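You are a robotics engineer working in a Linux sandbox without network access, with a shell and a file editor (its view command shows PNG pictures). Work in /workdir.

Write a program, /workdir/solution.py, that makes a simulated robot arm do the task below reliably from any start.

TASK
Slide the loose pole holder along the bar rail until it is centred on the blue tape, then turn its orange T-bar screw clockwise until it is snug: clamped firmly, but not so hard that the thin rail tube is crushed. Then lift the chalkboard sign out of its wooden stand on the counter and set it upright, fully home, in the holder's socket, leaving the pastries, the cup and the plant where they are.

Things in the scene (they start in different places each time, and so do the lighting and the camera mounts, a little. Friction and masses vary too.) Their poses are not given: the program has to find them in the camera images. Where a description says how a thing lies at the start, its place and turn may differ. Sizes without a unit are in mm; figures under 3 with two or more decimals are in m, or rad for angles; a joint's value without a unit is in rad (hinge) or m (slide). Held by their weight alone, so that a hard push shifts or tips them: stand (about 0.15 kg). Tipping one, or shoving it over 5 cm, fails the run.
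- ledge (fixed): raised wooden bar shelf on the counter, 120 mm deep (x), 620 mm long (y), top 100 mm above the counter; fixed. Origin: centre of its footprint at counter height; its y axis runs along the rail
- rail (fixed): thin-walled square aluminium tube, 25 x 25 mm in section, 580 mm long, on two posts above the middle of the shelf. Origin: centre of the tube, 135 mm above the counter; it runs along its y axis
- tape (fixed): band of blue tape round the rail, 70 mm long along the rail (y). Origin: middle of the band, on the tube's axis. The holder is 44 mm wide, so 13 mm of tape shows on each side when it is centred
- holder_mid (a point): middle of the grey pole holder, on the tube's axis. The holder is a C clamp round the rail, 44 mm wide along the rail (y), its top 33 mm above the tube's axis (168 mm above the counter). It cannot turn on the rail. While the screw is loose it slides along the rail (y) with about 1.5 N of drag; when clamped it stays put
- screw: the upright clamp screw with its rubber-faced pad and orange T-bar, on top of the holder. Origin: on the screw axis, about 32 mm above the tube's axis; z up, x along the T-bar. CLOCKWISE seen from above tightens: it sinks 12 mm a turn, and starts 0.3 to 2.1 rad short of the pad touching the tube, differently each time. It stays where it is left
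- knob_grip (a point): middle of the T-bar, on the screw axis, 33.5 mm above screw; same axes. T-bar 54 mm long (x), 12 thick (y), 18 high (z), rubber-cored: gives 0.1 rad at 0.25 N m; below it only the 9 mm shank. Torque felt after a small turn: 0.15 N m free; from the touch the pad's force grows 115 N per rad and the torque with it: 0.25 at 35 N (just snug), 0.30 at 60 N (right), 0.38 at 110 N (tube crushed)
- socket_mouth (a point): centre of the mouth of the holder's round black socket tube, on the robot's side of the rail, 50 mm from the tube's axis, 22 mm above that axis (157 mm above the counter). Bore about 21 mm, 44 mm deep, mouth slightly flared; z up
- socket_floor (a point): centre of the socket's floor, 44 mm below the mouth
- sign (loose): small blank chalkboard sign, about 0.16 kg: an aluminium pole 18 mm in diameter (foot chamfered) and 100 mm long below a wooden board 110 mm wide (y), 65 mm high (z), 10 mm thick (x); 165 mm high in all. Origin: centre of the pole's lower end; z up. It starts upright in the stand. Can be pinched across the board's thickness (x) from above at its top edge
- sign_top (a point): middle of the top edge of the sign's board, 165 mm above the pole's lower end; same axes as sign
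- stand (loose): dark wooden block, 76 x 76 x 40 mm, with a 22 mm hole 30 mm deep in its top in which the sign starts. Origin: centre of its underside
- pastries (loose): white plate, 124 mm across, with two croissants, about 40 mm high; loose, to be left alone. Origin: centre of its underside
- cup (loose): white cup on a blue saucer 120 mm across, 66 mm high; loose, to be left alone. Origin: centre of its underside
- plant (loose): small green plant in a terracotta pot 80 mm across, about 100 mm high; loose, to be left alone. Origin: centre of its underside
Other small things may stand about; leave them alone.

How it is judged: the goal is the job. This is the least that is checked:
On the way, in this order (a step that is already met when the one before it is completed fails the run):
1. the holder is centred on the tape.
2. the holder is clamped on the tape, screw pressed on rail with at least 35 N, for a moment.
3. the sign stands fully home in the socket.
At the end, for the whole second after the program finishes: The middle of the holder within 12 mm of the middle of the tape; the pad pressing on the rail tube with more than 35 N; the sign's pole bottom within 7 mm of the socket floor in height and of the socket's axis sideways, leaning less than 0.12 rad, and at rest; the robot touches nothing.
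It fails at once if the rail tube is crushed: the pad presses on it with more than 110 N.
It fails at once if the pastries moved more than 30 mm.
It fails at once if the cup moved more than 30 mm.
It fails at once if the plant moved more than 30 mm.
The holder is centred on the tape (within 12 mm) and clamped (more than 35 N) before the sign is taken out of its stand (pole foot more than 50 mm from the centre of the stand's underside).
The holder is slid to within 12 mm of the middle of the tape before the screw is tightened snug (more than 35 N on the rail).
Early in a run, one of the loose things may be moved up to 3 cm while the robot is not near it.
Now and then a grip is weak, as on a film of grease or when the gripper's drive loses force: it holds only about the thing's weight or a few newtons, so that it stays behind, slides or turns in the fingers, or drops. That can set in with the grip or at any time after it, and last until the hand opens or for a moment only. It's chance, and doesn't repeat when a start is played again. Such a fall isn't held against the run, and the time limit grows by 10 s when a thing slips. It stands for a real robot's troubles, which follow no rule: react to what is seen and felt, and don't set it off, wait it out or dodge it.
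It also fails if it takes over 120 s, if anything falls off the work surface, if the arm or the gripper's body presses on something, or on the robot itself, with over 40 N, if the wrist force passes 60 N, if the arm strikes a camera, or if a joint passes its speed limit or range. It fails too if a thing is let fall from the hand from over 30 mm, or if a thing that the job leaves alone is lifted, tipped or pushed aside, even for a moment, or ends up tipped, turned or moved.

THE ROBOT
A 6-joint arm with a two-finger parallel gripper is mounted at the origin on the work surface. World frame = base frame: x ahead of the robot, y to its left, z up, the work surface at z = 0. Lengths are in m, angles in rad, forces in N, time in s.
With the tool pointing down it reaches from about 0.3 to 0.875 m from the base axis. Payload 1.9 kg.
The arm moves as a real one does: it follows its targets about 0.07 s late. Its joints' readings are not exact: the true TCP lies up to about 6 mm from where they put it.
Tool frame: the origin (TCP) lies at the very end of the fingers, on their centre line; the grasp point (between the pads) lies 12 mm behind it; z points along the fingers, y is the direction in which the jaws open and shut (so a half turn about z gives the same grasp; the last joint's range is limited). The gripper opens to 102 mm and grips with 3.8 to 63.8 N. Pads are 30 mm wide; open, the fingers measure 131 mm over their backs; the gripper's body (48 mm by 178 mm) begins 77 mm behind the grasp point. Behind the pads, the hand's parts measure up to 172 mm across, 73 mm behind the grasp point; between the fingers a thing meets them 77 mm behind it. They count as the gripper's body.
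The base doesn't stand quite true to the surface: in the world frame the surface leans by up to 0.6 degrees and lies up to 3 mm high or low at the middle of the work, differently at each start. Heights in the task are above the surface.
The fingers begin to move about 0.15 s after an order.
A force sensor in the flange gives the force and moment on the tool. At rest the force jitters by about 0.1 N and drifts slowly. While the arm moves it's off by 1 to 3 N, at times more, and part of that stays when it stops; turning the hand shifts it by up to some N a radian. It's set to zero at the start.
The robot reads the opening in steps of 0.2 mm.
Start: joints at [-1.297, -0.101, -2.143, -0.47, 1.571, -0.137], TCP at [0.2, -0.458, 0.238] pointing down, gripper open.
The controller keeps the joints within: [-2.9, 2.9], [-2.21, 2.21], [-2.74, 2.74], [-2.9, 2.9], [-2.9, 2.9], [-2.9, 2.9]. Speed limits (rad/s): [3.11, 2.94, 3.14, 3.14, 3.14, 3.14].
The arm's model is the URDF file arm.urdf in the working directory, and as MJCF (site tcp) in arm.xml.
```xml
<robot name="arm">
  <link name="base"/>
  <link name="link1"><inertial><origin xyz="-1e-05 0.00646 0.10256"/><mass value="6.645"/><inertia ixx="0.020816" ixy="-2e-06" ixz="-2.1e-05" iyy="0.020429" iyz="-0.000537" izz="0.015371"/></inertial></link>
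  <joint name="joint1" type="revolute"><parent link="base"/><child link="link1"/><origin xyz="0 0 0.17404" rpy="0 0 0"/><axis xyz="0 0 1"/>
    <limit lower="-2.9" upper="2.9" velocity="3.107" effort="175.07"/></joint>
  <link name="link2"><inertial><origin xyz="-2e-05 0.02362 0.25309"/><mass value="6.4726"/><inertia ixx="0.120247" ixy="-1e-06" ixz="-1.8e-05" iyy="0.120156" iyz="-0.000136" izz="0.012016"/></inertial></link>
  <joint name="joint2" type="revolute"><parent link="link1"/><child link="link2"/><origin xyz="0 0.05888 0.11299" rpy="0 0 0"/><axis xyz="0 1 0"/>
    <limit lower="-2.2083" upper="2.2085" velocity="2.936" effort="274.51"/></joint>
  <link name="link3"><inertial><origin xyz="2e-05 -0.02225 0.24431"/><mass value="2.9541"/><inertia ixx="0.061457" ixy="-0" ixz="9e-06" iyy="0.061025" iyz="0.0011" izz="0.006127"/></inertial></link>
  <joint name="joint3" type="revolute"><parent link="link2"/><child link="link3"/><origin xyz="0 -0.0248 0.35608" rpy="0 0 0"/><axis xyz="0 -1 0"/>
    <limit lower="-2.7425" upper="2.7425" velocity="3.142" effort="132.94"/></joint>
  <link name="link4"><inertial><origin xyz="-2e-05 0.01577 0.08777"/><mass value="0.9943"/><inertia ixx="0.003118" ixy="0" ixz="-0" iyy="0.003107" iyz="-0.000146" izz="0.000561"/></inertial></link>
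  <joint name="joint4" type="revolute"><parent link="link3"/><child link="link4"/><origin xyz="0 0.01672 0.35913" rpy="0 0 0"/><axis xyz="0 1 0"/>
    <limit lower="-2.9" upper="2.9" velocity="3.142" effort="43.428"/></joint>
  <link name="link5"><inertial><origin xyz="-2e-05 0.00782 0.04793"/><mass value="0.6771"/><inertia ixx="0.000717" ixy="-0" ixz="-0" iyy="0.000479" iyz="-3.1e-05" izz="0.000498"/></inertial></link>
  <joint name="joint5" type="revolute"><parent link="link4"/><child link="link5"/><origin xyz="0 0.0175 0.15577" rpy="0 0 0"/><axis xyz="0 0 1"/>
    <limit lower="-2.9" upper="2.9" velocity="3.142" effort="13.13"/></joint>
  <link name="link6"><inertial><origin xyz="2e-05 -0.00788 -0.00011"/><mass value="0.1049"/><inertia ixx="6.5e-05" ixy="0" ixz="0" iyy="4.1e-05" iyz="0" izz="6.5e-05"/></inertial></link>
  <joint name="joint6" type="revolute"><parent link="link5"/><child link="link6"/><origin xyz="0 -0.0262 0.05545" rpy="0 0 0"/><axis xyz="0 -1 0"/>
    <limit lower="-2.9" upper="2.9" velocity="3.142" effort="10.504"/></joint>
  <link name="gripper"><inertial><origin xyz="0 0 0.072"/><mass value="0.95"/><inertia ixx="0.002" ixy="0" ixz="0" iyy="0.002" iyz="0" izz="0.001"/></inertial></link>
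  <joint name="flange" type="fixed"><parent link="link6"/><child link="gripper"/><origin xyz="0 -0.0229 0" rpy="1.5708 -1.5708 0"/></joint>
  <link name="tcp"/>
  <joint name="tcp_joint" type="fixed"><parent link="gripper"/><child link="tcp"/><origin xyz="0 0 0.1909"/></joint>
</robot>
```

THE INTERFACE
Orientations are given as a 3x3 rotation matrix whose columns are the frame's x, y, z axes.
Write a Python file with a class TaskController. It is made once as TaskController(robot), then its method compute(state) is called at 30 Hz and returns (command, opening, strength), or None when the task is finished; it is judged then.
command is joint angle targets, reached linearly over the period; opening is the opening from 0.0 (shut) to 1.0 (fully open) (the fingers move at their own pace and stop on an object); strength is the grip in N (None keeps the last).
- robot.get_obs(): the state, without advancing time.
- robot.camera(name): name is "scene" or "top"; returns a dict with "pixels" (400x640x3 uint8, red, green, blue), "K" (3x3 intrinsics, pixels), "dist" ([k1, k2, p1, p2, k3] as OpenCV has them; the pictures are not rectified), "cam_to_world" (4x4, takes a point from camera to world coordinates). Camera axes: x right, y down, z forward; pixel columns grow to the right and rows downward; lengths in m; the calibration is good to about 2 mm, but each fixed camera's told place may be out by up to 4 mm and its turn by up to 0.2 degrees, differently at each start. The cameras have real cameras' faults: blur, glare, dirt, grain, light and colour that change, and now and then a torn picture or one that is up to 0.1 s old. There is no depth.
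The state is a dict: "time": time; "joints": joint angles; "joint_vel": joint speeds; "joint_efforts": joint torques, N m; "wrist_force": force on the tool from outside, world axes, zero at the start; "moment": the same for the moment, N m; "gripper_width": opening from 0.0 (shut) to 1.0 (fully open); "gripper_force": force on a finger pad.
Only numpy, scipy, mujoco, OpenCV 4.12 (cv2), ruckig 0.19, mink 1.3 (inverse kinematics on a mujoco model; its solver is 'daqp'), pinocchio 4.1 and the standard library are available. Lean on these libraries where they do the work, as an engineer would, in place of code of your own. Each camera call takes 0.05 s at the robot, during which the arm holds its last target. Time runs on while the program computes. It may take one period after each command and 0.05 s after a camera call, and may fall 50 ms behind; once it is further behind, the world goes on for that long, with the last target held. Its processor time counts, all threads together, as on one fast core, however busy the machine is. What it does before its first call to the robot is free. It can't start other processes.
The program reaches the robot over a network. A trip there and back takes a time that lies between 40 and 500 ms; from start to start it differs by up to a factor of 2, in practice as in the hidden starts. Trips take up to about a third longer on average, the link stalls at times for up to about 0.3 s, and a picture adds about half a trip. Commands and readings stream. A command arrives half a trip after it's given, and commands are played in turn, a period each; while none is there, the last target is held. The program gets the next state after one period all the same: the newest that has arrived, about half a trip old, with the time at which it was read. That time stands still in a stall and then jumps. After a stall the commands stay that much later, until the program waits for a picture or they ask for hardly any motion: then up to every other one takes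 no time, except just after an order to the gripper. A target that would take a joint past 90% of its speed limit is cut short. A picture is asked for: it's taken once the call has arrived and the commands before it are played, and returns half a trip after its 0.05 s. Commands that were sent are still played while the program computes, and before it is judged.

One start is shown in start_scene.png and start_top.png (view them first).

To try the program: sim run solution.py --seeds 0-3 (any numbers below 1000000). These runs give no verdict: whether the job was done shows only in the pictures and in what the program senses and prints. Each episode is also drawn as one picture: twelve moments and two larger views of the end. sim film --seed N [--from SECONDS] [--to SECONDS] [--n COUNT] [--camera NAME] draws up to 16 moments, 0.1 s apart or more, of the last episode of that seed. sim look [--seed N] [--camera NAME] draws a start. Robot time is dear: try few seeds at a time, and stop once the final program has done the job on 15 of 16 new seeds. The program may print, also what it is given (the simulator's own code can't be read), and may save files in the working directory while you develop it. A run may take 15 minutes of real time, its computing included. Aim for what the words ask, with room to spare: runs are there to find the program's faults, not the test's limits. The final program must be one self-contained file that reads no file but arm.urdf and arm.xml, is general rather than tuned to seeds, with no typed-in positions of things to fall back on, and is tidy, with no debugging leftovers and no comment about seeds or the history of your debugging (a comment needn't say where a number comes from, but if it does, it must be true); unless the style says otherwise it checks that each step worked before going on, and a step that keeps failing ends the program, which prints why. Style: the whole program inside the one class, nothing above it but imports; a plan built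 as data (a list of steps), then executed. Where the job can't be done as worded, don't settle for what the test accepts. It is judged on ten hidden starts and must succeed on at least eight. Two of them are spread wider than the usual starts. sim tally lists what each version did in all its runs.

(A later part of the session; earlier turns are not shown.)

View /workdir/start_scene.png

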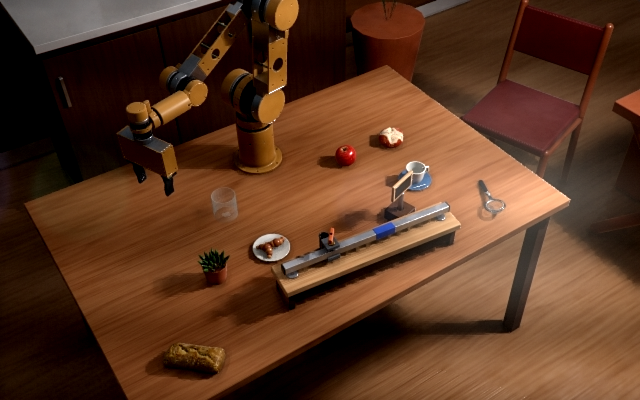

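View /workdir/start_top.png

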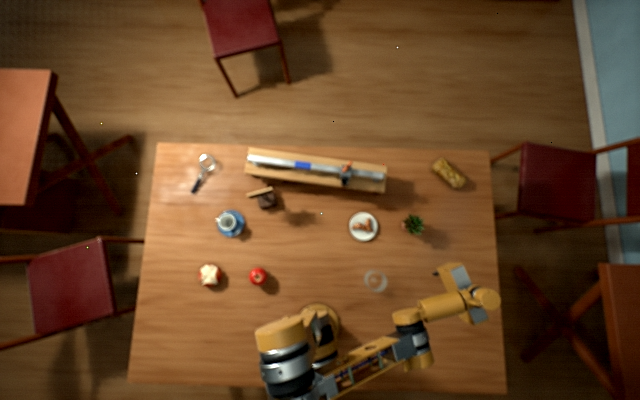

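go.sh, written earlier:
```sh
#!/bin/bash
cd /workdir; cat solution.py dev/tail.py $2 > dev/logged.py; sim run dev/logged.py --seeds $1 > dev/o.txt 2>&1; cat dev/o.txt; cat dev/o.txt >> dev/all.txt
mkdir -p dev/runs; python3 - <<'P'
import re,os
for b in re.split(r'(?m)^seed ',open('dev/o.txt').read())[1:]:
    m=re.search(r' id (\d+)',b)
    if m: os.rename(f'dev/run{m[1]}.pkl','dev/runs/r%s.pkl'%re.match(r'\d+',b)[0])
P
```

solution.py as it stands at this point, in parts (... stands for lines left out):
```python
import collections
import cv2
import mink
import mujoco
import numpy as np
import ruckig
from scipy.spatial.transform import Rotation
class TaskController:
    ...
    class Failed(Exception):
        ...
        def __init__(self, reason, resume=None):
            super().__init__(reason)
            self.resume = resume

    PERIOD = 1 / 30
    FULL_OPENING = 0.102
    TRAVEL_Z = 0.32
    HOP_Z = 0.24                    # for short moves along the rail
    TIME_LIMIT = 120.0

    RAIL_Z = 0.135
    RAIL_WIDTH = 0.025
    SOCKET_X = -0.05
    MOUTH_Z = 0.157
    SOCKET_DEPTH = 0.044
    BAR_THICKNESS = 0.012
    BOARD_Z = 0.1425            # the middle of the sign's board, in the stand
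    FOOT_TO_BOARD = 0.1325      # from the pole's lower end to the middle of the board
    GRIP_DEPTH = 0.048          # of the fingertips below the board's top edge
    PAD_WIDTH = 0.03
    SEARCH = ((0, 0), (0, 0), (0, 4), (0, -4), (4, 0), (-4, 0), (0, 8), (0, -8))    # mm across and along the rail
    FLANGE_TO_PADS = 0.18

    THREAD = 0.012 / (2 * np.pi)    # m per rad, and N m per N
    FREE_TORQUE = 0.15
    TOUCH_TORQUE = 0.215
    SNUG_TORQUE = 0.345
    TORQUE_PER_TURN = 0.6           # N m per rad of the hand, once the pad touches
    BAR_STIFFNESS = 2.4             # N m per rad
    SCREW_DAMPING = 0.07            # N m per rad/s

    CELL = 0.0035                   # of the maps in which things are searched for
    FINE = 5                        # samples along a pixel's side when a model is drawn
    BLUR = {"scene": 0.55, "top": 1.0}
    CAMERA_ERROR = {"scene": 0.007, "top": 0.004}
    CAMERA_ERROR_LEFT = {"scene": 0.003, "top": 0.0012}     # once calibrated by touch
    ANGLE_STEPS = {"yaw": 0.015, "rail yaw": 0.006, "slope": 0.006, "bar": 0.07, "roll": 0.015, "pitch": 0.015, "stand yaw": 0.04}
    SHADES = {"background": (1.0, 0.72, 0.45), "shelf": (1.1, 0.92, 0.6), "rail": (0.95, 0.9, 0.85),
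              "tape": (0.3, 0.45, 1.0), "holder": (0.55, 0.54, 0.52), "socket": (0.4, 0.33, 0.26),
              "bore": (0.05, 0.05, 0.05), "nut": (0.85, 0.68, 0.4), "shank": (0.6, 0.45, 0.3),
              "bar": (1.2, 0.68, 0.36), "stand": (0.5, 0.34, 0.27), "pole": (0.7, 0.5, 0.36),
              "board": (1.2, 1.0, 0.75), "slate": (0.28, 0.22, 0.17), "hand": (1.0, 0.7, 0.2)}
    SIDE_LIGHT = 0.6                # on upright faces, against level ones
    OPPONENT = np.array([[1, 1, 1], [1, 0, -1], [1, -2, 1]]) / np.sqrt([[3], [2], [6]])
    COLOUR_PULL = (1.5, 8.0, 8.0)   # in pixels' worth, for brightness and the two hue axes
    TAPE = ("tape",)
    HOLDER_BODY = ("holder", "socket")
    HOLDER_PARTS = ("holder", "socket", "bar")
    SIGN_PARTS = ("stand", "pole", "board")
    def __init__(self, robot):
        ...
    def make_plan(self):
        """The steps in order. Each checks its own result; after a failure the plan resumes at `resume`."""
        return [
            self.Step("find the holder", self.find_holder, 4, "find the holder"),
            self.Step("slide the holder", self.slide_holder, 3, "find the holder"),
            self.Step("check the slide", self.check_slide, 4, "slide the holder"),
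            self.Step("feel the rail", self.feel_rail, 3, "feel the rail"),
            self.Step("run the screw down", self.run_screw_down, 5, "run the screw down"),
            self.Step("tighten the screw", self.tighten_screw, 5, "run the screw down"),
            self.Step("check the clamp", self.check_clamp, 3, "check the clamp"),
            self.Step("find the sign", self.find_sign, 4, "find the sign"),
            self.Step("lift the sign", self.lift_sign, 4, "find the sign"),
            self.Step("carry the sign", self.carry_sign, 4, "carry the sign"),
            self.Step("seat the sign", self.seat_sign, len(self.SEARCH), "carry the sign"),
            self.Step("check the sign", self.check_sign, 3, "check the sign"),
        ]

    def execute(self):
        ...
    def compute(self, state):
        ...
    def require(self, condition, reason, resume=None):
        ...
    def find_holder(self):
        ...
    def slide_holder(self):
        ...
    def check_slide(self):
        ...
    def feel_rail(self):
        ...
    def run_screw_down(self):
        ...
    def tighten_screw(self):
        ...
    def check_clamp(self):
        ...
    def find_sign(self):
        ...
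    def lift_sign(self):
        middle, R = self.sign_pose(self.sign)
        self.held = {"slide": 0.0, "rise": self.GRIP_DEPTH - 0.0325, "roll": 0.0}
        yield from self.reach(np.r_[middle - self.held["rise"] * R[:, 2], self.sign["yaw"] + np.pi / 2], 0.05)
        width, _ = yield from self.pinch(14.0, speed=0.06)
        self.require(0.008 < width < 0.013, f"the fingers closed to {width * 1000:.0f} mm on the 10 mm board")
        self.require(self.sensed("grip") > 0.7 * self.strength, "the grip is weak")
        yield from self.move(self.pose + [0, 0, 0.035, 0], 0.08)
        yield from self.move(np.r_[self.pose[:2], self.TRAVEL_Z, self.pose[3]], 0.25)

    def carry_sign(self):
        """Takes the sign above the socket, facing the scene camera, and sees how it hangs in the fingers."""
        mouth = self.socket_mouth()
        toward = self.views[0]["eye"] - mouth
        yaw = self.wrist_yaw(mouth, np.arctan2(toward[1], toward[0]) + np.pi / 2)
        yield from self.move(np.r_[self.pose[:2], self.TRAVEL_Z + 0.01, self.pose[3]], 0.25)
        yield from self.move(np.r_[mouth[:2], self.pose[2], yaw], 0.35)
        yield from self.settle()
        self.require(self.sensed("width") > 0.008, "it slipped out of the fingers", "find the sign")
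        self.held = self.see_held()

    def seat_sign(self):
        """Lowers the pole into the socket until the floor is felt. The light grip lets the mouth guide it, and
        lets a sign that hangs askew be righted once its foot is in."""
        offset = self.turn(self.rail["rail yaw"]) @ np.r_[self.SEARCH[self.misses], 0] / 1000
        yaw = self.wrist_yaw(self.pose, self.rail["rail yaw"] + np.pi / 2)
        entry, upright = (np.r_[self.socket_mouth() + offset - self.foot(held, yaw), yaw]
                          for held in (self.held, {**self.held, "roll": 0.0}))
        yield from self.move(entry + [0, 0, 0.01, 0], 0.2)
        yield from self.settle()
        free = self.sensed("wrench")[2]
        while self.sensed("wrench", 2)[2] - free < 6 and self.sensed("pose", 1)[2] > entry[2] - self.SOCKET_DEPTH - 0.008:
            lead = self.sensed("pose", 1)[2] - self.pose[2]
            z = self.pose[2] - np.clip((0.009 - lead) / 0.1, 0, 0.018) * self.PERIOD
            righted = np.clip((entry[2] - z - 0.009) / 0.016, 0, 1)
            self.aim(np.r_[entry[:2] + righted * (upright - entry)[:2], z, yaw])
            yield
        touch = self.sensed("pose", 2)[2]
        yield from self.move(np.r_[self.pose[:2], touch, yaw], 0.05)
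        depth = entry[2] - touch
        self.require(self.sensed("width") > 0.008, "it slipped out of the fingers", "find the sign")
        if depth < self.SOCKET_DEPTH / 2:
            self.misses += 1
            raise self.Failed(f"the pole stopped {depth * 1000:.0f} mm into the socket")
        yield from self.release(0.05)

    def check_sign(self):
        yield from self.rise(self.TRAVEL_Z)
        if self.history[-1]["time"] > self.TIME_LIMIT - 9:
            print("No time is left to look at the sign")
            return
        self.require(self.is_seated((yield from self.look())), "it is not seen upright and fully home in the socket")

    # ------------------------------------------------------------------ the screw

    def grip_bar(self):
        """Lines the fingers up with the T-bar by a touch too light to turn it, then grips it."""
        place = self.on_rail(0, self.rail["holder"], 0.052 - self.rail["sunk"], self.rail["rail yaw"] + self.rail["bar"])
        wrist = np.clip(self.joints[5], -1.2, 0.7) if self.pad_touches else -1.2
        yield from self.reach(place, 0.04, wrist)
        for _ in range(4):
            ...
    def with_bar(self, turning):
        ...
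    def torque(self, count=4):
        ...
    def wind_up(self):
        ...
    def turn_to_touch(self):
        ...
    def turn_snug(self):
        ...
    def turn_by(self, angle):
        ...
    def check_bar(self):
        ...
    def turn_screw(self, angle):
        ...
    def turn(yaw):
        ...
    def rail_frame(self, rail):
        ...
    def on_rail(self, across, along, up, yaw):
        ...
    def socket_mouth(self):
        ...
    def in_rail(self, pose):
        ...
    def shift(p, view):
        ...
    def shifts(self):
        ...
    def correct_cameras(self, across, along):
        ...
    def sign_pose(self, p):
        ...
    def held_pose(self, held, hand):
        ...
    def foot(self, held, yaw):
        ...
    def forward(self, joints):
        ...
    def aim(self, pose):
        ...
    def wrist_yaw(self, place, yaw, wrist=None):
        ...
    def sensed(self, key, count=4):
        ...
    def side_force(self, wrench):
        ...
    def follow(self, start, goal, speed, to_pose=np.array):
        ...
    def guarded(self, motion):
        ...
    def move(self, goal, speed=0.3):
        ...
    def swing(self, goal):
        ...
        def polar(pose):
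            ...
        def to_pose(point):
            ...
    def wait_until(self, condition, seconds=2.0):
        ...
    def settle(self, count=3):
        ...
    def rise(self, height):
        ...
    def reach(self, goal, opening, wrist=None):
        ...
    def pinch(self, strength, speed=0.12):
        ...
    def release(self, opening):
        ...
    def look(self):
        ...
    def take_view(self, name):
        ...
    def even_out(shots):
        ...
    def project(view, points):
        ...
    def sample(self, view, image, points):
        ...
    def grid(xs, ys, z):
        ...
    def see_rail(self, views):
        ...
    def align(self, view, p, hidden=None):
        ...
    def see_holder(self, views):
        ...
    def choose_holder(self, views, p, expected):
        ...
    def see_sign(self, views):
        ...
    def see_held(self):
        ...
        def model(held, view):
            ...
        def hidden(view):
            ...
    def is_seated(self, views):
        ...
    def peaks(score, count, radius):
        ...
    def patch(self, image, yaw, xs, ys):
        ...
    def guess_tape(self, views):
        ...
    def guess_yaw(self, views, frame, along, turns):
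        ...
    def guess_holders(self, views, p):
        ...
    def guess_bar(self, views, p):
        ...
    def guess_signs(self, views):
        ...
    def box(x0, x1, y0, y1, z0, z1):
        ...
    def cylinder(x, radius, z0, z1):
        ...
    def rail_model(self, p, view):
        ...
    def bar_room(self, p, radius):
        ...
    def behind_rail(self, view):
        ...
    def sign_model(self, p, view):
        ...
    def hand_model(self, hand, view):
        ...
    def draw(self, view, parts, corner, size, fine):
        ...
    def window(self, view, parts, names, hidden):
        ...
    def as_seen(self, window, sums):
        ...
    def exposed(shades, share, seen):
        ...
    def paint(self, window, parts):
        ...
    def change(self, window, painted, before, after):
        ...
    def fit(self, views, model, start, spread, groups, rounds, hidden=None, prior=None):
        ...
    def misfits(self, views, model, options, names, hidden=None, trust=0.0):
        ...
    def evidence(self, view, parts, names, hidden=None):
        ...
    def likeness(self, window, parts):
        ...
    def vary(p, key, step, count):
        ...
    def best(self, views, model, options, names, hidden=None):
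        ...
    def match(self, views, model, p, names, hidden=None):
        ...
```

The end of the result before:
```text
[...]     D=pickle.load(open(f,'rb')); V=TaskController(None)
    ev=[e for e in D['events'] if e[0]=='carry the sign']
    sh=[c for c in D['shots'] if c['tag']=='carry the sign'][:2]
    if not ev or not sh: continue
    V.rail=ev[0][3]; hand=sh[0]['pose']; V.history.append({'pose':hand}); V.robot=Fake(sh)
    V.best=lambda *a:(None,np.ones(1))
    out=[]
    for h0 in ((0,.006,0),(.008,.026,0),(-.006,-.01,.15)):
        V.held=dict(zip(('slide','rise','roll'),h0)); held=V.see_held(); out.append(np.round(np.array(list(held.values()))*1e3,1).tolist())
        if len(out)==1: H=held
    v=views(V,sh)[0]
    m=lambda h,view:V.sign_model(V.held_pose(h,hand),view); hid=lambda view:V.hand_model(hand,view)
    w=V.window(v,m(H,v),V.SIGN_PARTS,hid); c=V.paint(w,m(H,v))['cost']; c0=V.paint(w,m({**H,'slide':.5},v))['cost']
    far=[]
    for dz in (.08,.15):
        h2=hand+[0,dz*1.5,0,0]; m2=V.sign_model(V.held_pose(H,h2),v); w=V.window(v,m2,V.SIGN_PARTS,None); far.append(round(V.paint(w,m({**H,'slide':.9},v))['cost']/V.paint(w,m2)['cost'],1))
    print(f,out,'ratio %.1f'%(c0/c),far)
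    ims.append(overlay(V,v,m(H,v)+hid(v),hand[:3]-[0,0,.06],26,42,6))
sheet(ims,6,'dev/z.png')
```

```bash
cd /workdir && python3 - <<'E'
s=open('solution.py').read()
def rep(a,b):
    global s
    assert s.count(a)==1,(s.count(a),a)
    s=s.replace(a,b)
rep('GRIP_DEPTH = 0.048 ','GRIP_DEPTH = 0.045 ')
rep('''        yield from self.move(np.r_[self.pose[:2], self.TRAVEL_Z, self.pose[3]], 0.25)

''','''        yield from self.move(np.r_[self.pose[:2], self.CARRY_Z, self.pose[3]], 0.25)
        yield from self.settle()
        self.check_hold()

''')
rep('''        yield from self.move(np.r_[self.pose[:2], self.TRAVEL_Z + 0.01, self.pose[3]], 0.25)
        yield from self.move(np.r_[mouth[:2], self.pose[2], yaw], 0.35)
        yield from self.settle()
        self.require(self.sensed("width") > 0.008, "it slipped out of the fingers", "find the sign")
''','''        yield from self.move(np.r_[self.pose[:2], self.CARRY_Z, self.pose[3]], 0.25)
        yield from self.move(np.r_[mouth[:2], self.CARRY_Z, yaw], 0.35)
        yield from self.settle()
        self.check_hold()
''')
rep('''        self.require(self.sensed("width") > 0.008, "it slipped out of the fingers", "find the sign")
        if depth''','''        self.check_hold()
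        if depth''')
rep('''    # ------------------------------------------------------------------ the screw
''','''    def check_hold(self):
        self.require(self.sensed("width") > 0.008, "it slipped out of the fingers", "find the sign")

    # ------------------------------------------------------------------ the screw
''')
rep('''    HOP_Z = 0.24 ''','''    CARRY_Z = 0.33
    HOP_Z = 0.24 ''')
open('solution.py','w').write(s)
E
cat dev/exp2.py | tail -50; cat dev/tq.py; python3 -c "import matplotlib; print(matplotlib.__version__)"
```

```text
        inp.max_velocity=[v]*3+[w]; inp.max_acceleration=[1.2]*3+[5]; inp.max_jerk=[8]*3+[30]; inp.synchronization=ruckig.Synchronization.Phase
        tr=ruckig.Trajectory(4); ruckig.Ruckig(4).calculate(inp,tr)
        for t in np.arange(self.DT,tr.duration+self.DT,self.DT):
            self.aim(np.array(tr.at_time(min(t,tr.duration))[0])); yield
    def wait(self,t):
        for _ in range(int(t*30)): yield
    def grip(self,o,s,t=1.8):
        self.opening,self.strength=o,s
        yield from self.wait(t)
    def F(self,n=10): return np.mean([np.r_[l['wrist_force'],l['moment']] for l in self.log[-n:]],0)
    def run(self):
        vs=[self.merge(n,[self.robot.camera(n) for _ in range(2)]) for n in ('scene','top')]
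        p=self.rail=self.see_rail(vs)[0]; np.set_printoptions(suppress=True,precision=3)
        R=self.turn(p['yaw']); o=np.array([p['x'],p['y'],self.RAIL_Z]); a=p['yaw']
        P=lambda x,y,z,yaw: np.r_[o+R@[x,y,z],a+yaw]
        s=p['holder']
        self.opening=.075
        yield from self.move(self.pose+[0,0,.05,0])
        yield from self.move(P(0,s,.12,0))
        self.tag='down'; yield from self.move(P(0,s,.022,0),.1); yield from self.wait(1)
        self.tag='pinch'; yield from self.grip(0,5)
        self.tag='slide'; yield from self.move(P(0,0,.022,0),.08); yield from self.wait(1)
        self.tag='open'; yield from self.grip(.065,5,1)
        self.tag='torail'; yield from self.move(P(0,0,.1,0)); yield from self.move(P(0,-.065,.1,-np.pi/2))
        yield from self.move(P(0,-.065,-.005,-np.pi/2),.15); yield from self.wait(1)
        f0=self.F(); self.tag='feel1'; yield from self.grip(0,5)
        e=(self.state['gripper_width']*.102-.025)/2*np.sign((self.F()-f0)[:3]@R[:,0]); print('e',e,self.F()-f0)
        yield from self.grip(.045,5,1)
        self.tag='tobar'; yield from self.move(P(e,-.065,.1,-np.pi/2))
        b=p['bar']
        if self.q[0]-a-b>0.35: b+=np.pi
        yield from self.move(P(e,0,.1,b)); yield from self.wait(1)
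        yield from self.move(P(e,0,.052,b),.1); yield from self.wait(1)
        f0=self.F(); self.tag='bar4'; yield from self.grip(0,4,1.5)
        self.tag='bar30'; yield from self.grip(0,30,1)
        self.tag='turn'; t=0; c=np.zeros(4)
        def step(d):
            nonlocal t
            t+=d; yield from self.move(P(e,0,.052-t*.012/6.283,b-t)+c,w=.5); yield from self.wait(.95)
            f=self.F(10)-f0; print('%.2f'%t,'Fz %.1f Mx %.2f My %.2f Mz %.3f'%tuple(f[2:]),round(self.state['gripper_width']*102,1))
            c[:3]+=np.array([-f[4]/.19,0,f[2]])*3e-5
            return f[5]
        while (yield from step(.15 if t<.85 else .05))<.29 and t<2.5: pass
        top=t
        while t>top-.55: yield from step(-.05)
        while (yield from step(.05))<.335 and t<top+.4: pass
        top=t
        while t>top-.45: yield from step(-.05)
        self.tag='rel'; yield from self.grip(.045,5,1.5); print(self.F()-f0)
        yield from self.move(self.pose+[0,0,.08,0])
import pickle,sys,numpy as np,cv2
ims=[]
for f in sys.argv[1:]:
    L=pickle.load(open(f,'rb'))['log']
    idx=[i for i,l in enumerate(L) if ('screw' in l['tag'] or 'T-bar' in l['tag']) and l['gripper_force']>20]
    if not idx: continue
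    im=np.full((300,470,3),255,np.uint8); y1=min(L[i]['tcp'][3] for i in idx[-40:])
    for v in (.15,.25,.3,.35,.4): cv2.line(im,(0,int(290-v*640)),(470,int(290-v*640)),(200,200,200)); cv2.putText(im,str(v),(0,int(290-v*640)),0,.35,(0,0,0))
    for a in np.arange(0,-1.01,-.1): cv2.line(im,(int(450+a*420),0),(int(450+a*420),300),(230,230,230))
    segs=np.split(idx,np.flatnonzero(np.diff(idx)>3)+1); out=[]
    for k,sg in enumerate(segs):
        j=sg[-1]
        while L[j]['gripper_force']>0: j+=1
        z=np.mean([np.r_[l['wrist_force'],l['moment']] for l in L[j:j+8]],0)
        T=np.array([L[i]['moment'][2]-z[5]+.00191*(L[i]['wrist_force'][2]-z[2])-.07*L[i]['joint_vel'][5] for i in sg])
        A=np.array([L[i]['tcp'][3] for i in sg]); A=(y1-A); A-=np.pi*np.round(A.max()/np.pi)
        for a,t in zip(A,T): cv2.circle(im,(int(450+a*420),int(290-t*640)),1,[(0,0,220),(220,0,0),(0,160,0)][k%3],-1)
        out.append('%.3f'%np.convolve(T,np.ones(8)/8,'valid').max())
    cv2.putText(im,f[9:-4]+' '+' '.join(out),(40,14),0,.45,(0,0,0)); ims.append(im); print(f,out)
while len(ims)%4: ims.append(ims[0]*0+255)
cv2.imwrite('dev/p.png',np.vstack([np.hstack(ims[i:i+4]) for i in range(0,len(ims),4)]))
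Traceback (most recent call last):
  File "<string>", line 1, in <module>
    import matplotlib; print(matplotlib.__version__)
    ^^^^^^^^^^^^^^^^^
ModuleNotFoundError: No module named 'matplotlib'
```

```bash
cd /workdir && python3 dev/tq.py dev/runs/r10[0-7].pkl dev/runs/r[4-7].pkl; python3 - <<'E'
import pickle,numpy as np,cv2
ims=[]
for f in ('dev/log_622.pkl','dev/log_692.pkl'):
    L=pickle.load(open(f,'rb'))
    if isinstance(L,dict): L=L['log']
    T=[l for l in L if l['tag']=='turn']; z=np.mean([l['moment'][2] for l in L if l['tag']=='rel'][-10:]); z0=np.mean([l['moment'][2] for l in L if l['tag']=='bar4'][:5])
    a=np.array([l['joints'][5] for l in T]); a-=a[0]; m=np.array([l['moment'][2] for l in T])-z0
    im=np.full((600,900,3),255,np.uint8)
    for v in np.arange(-.3,.45,.05): cv2.line(im,(0,int(340-v*800)),(900,int(340-v*800)),(215,215,215)); cv2.putText(im,'%.2f'%v,(0,int(340-v*800)),0,.35,(0,0,0))
    for x in np.arange(0,2.2,.1): cv2.line(im,(int(40+x*420),0),(int(40+x*420),600),(225,225,225)); cv2.putText(im,'%.1f'%x,(int(30+x*420),595),0,.35,(0,0,0))
    m=np.convolve(m,np.ones(5)/5,'same')
    for i in range(len(a)-1): cv2.line(im,(int(40+a[i]*420),int(340-m[i]*800)),(int(40+a[i+1]*420),int(340-m[i+1]*800)),(255-255*i//len(a),0,255*i//len(a)))
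    ims.append(im); print(f,z-z0)
cv2.imwrite('dev/p1.png',np.hstack(ims))
E
```

View /workdir/dev/p1.png

View /workdir/dev/p.png

```text
dev/runs/r100.pkl ['0.325', '0.362']
dev/runs/r101.pkl ['0.383', '0.380']
dev/runs/r102.pkl ['0.327', '0.344']
dev/runs/r103.pkl ['0.320', '0.351']
dev/runs/r104.pkl ['0.338', '0.340']
dev/runs/r105.pkl ['0.377', '0.384']
dev/runs/r106.pkl ['0.342', '0.364']
dev/runs/r107.pkl ['0.268', '0.353']
dev/runs/r4.pkl ['0.311', '0.333']
dev/runs/r5.pkl ['0.313', '0.344']
dev/runs/r6.pkl ['0.322', '0.362']
dev/runs/r7.pkl ['0.328', '0.357']
dev/log_622.pkl 0.02205190968197459
dev/log_692.pkl -0.002394297926897472
```

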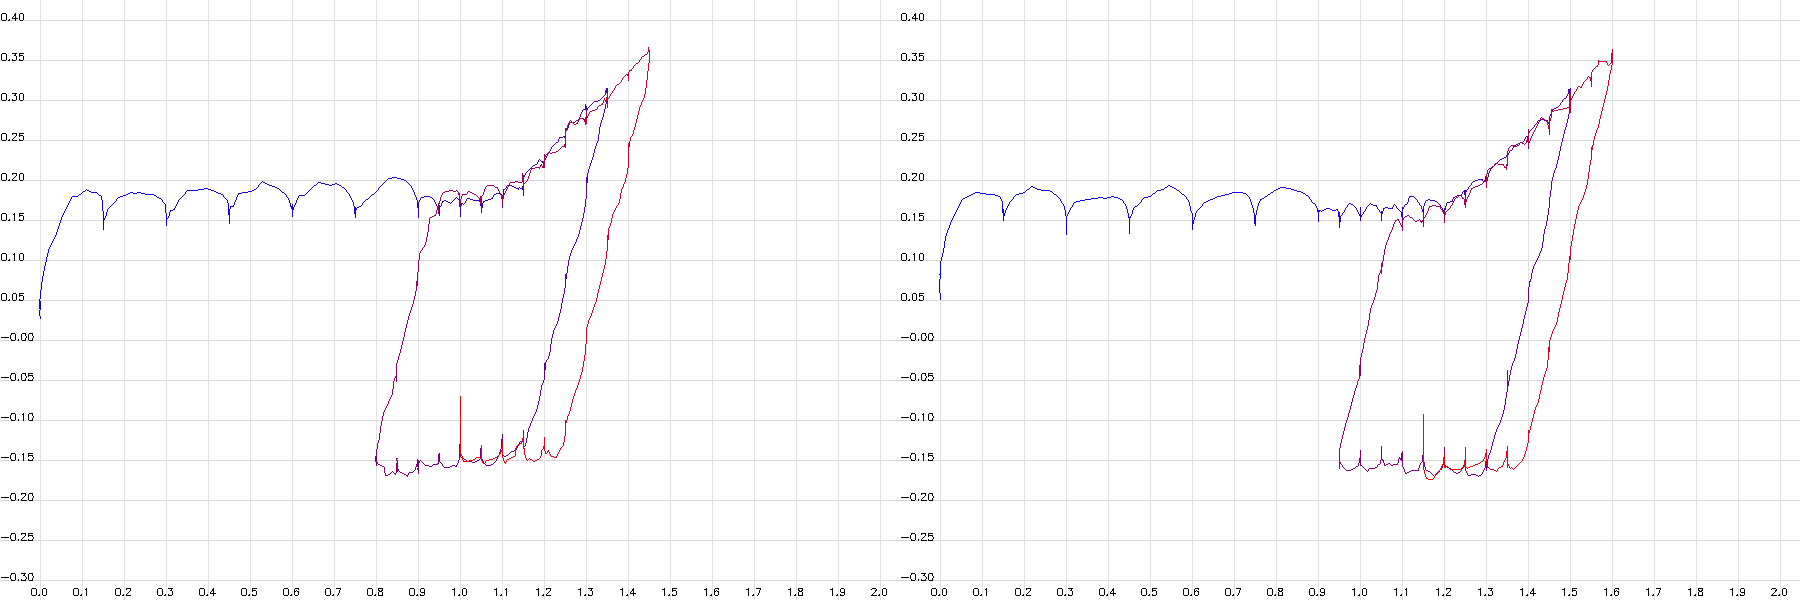

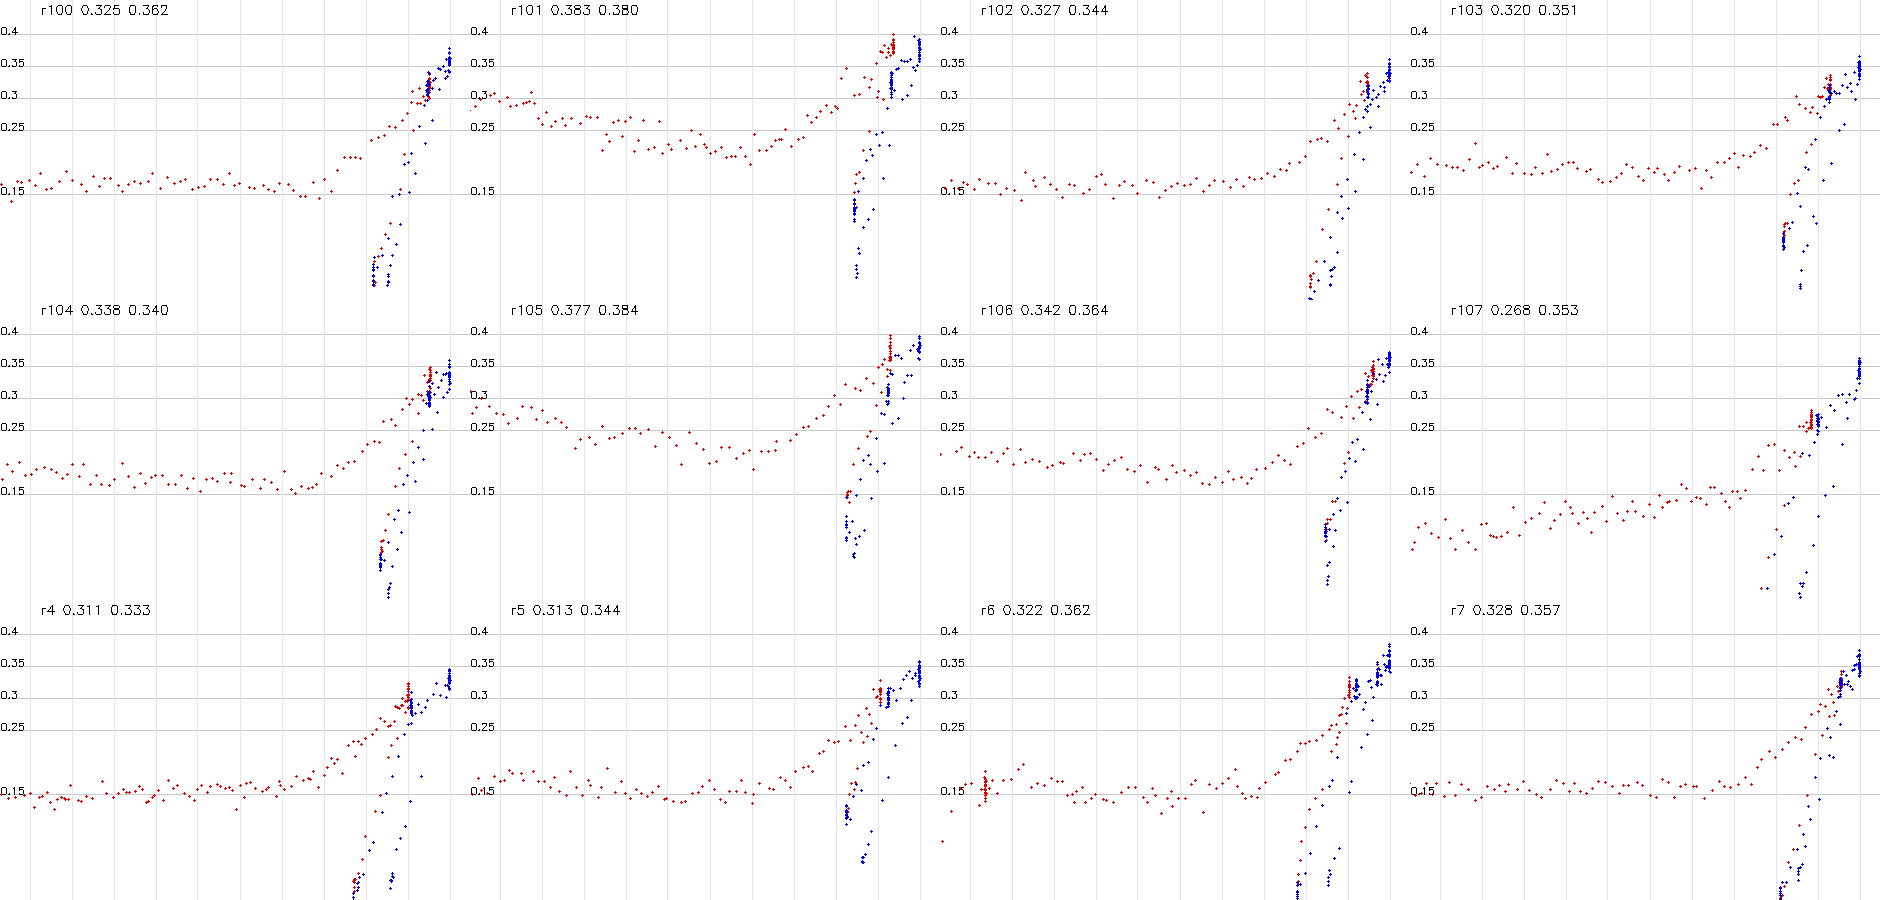

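```bash
cd /workdir && python3 - <<'E'
s=open('solution.py').read()
s=s.replace("    SNUG_TORQUE = 0.345\n","    SNUG_TORQUE = 0.352             # firm, and short of the 0.38 N m that crushes the tube\n")
open('solution.py','w').write(s)
t=open('dev/tail.py').read()
open('dev/tail.py','w').write(t)
E
cat > dev/faultA.py <<'E'

_B2 = TaskController
class TaskController(_B2):
    # emulated faults: weak drive while running the screw down; sign stays behind; then sign gripped askew
    weak = 0; n = 0; lifts = 0; tilt = 0.0; lastz = 0
    def lift_sign(self):
        self.lifts += 1
        yield from super().lift_sign()
    def aim(self, pose):
        want = 0.0
        if self.tag == 'lift the sign' and self.lifts == 2:
            want = 0.16 * np.clip((0.30 - pose[2]) / 0.08, 0, 1)
        rotation = mink.SO3.from_matrix(self.turn(pose[3]) @ Rotation.from_rotvec([0, want, 0]).as_matrix() @ np.diag([1.0, -1.0, -1.0]))
        self.tcp_task.set_target(mink.SE3.from_rotation_and_translation(rotation, pose[:3]))
        self.kinematics.update(self.joints)
        for _ in range(2):
            self.kinematics.integrate_inplace(mink.solve_ik(self.kinematics, [self.tcp_task], 1.0, "daqp", 1e-8), 1.0)
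        self.joints, self.pose = self.kinematics.q.copy(), np.array(pose)
    def compute(self, state):
        r = super().compute(state)
        if r is None: return r
        q, o, s = r
        if self.tag == 'run the screw down' and s > 20 and self.weak == 0:
            self.n += 1
            if self.n > 75: self.weak = 1; print('weak on', self.now())
        if self.weak == 1:
            s = 3.8
            if o > 0: self.weak = 2
        if self.tag == 'lift the sign' and self.lifts == 1 and o == 0 and self.pose[2] < 0.2: o = 0.2
        return q, o, s
E
dev/go.sh 230-231 dev/faultA.py | grep -v -e drawn -e printed -e " id " | cut -c1-190
```

```text
seed 230: ran (93.77 s, 3.57 s of it while the program computed)
  peaks (forces smoothed over 0.04 s; joint_speed as a share of its limit): {'wrist_N': 24.64, 'joint_speed': 0.64}
      2.4 find the holder: L0.35/0.66 L0.44/0.51 x=679.6 y=190.4 rail yaw=125.6 holder=-187.0 bar=74.3
     11.9 slide the holder: w=44.1 g=5.0 Mz=-0.09 
     17.2 check the slide: L0.36 L0.46 L0.37/0.50 holder=5.0 bar=68.4 dx scene=1.5 dy scene=2.1 dx top=0.9 dy top=4.0
     23.0 feel the rail: w=27.6 g=4.0 Mz=-0.09 holder=5.0 bar=68.4 dx scene=-0.2 dy scene=1.9 dx top=-0.8 dy top=3.7
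    weak on 29.8917
     32.5 run the screw down: w=12.2 g=4.0 Mz=0.06 T=0.154 turned=0.19
    Could not run the screw down: the T-bar turned in the fingers; trying again
     41.8 run the screw down: w=12.0 g=4.0 Mz=0.02 T=0.143 turned=1.65
     48.5 tighten the screw: w=12.0 g=4.0 Mz=0.02 T=0.314 T=0.328 T=0.347 turned=1.70
     53.7 check the clamp: L0.36 L0.51 L0.36/0.52 holder=-2.5 bar=-1697.4 dx scene=0.6 dy scene=-0.3 dx top=0.0 dy top=0.4
     53.7 find the sign: L0.60/0.68 x=496.8 y=273.5 z=142.5 yaw=-1.1 roll=-17.3 pitch=6.6
     61.6 lift the sign: w=20.3 g=0.0 Mz=0.00 
    Could not lift the sign: the fingers closed to 20 mm on the 10 mm board; trying again
     67.9 find the sign: L0.62/0.67 x=495.4 y=273.0 z=142.5 yaw=27.6 roll=-7.4 pitch=-3.3
     76.4 lift the sign: w=9.9 g=14.0 Mz=-0.02 
     78.0 carry the sign: E1.4 E1.9 slide=0.6 rise=9.9 roll=156.9
     86.7 seat the sign:  tcp z - rise=-0.7 maxMxy=0.26
     92.0 check the sign: L0.56/0.62 off=[-2.6 -0.8 -0.3]roll=0.6 pitch=39.4
    Done: the holder is clamped on the tape and the sign stands in its socket
seed 231: ran (86.76 s, 5.4 s of it while the program computed)
  peaks (forces smoothed over 0.04 s; joint_speed as a share of its limit): {'wrist_N': 24.9, 'joint_speed': 0.62}
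      1.9 find the holder: L-0.07/0.70 L0.54/0.54 x=617.9 y=238.1 rail yaw=-20.2 holder=-222.3 bar=-818.8
     12.1 slide the holder: w=44.1 g=5.0 Mz=-0.06 
     17.4 check the slide: L0.09 L0.12 L0.61 L0.10/0.61 holder=-3.5 bar=-802.4 dx scene=-4.9 dy scene=-5.1 dx top=2.0 dy top=-4.6
     23.6 feel the rail: w=25.2 g=4.0 Mz=-0.04 holder=-3.5 bar=-802.4 dx scene=-4.8 dy scene=-5.1 dx top=2.2 dy top=-4.6
    weak on 29.825
     32.0 run the screw down: w=12.0 g=4.0 Mz=-0.06 T=0.155 turned=0.27
    Could not run the screw down: the T-bar turned in the fingers; trying again
     38.5 run the screw down: w=12.0 g=4.0 Mz=0.00 T=0.137 turned=0.98
     43.4 tighten the screw: w=12.0 g=4.0 Mz=0.02 T=0.312 T=0.352 turned=1.00
     48.7 check the clamp: L0.07 L0.08 L0.51 L0.06/0.52 holder=1.8 bar=1327.9 dx scene=-5.0 dy scene=-4.3 dx top=1.1 dy top=-2.9
     48.7 find the sign: L0.58/0.78 x=416.5 y=206.9 z=142.5 yaw=277.7 roll=-16.3 pitch=-9.2
     57.1 lift the sign: w=20.3 g=0.0 Mz=0.01 
    Could not lift the sign: the fingers closed to 20 mm on the 10 mm board; trying again
     62.9 find the sign: L0.59/0.79 x=415.3 y=206.9 z=142.5 yaw=292.5 roll=-22.1 pitch=-17.2
     71.0 lift the sign: w=9.9 g=14.0 Mz=0.00 
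     72.6 carry the sign: E0.8 E1.7 slide=2.2 rise=12.0 roll=177.5
     80.0 seat the sign:  tcp z - rise=-0.9 maxMxy=0.94
     85.1 check the sign: L0.51/0.58 off=[-1.2 -0.4  0.5]roll=-10.7 pitch=15.1
    Done: the holder is clamped on the tape and the sign stands in its socket
2 run
```

```bash
cd /workdir && grep drawn dev/o.txt; export OMP_NUM_THREADS=1; python3 dev/tq.py dev/runs/r23[01].pkl; cat dev/ov.py
```

```text
seed 230 drawn, picture: /workdir/pics/film_67_230.png
seed 231 drawn, picture: /workdir/pics/film_67_231.png
dev/runs/r230.pkl ['0.160', '0.016', '0.321', '0.342']
dev/runs/r231.pkl ['0.164', '0.013', '0.330', '0.355']
import sys; sys.path.insert(0,'dev')
from off import *
ims=[]
for f in sys.argv[1:]:
    D=pickle.load(open(f,'rb')); V=TaskController(None); row=[]
    for tag in ('find the holder','check the slide','check the clamp'):
        e=[e for e in D['events'] if e[0]==tag]
        if not e: continue
        V.rail=e[0][3]; vs=views(V,[c for c in D['shots'] if c['tag']==tag and c['time']<=e[0][2]])
        row+=[overlay(V,v,V.rail_model(V.rail,v),V.on_rail(-.01,0,.015,0)[:3],w,22) for v,w in zip(vs,(22,18))]
    if len(row)==6: ims.append(np.hstack(row))
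sheet(ims,1,'dev/z.png')
```

```bash
cd /workdir && export OMP_NUM_THREADS=1; python3 dev/ov.py dev/runs/r23[01].pkl
```

View /workdir/dev/z.png

View /workdir/pics/film_67_231.png

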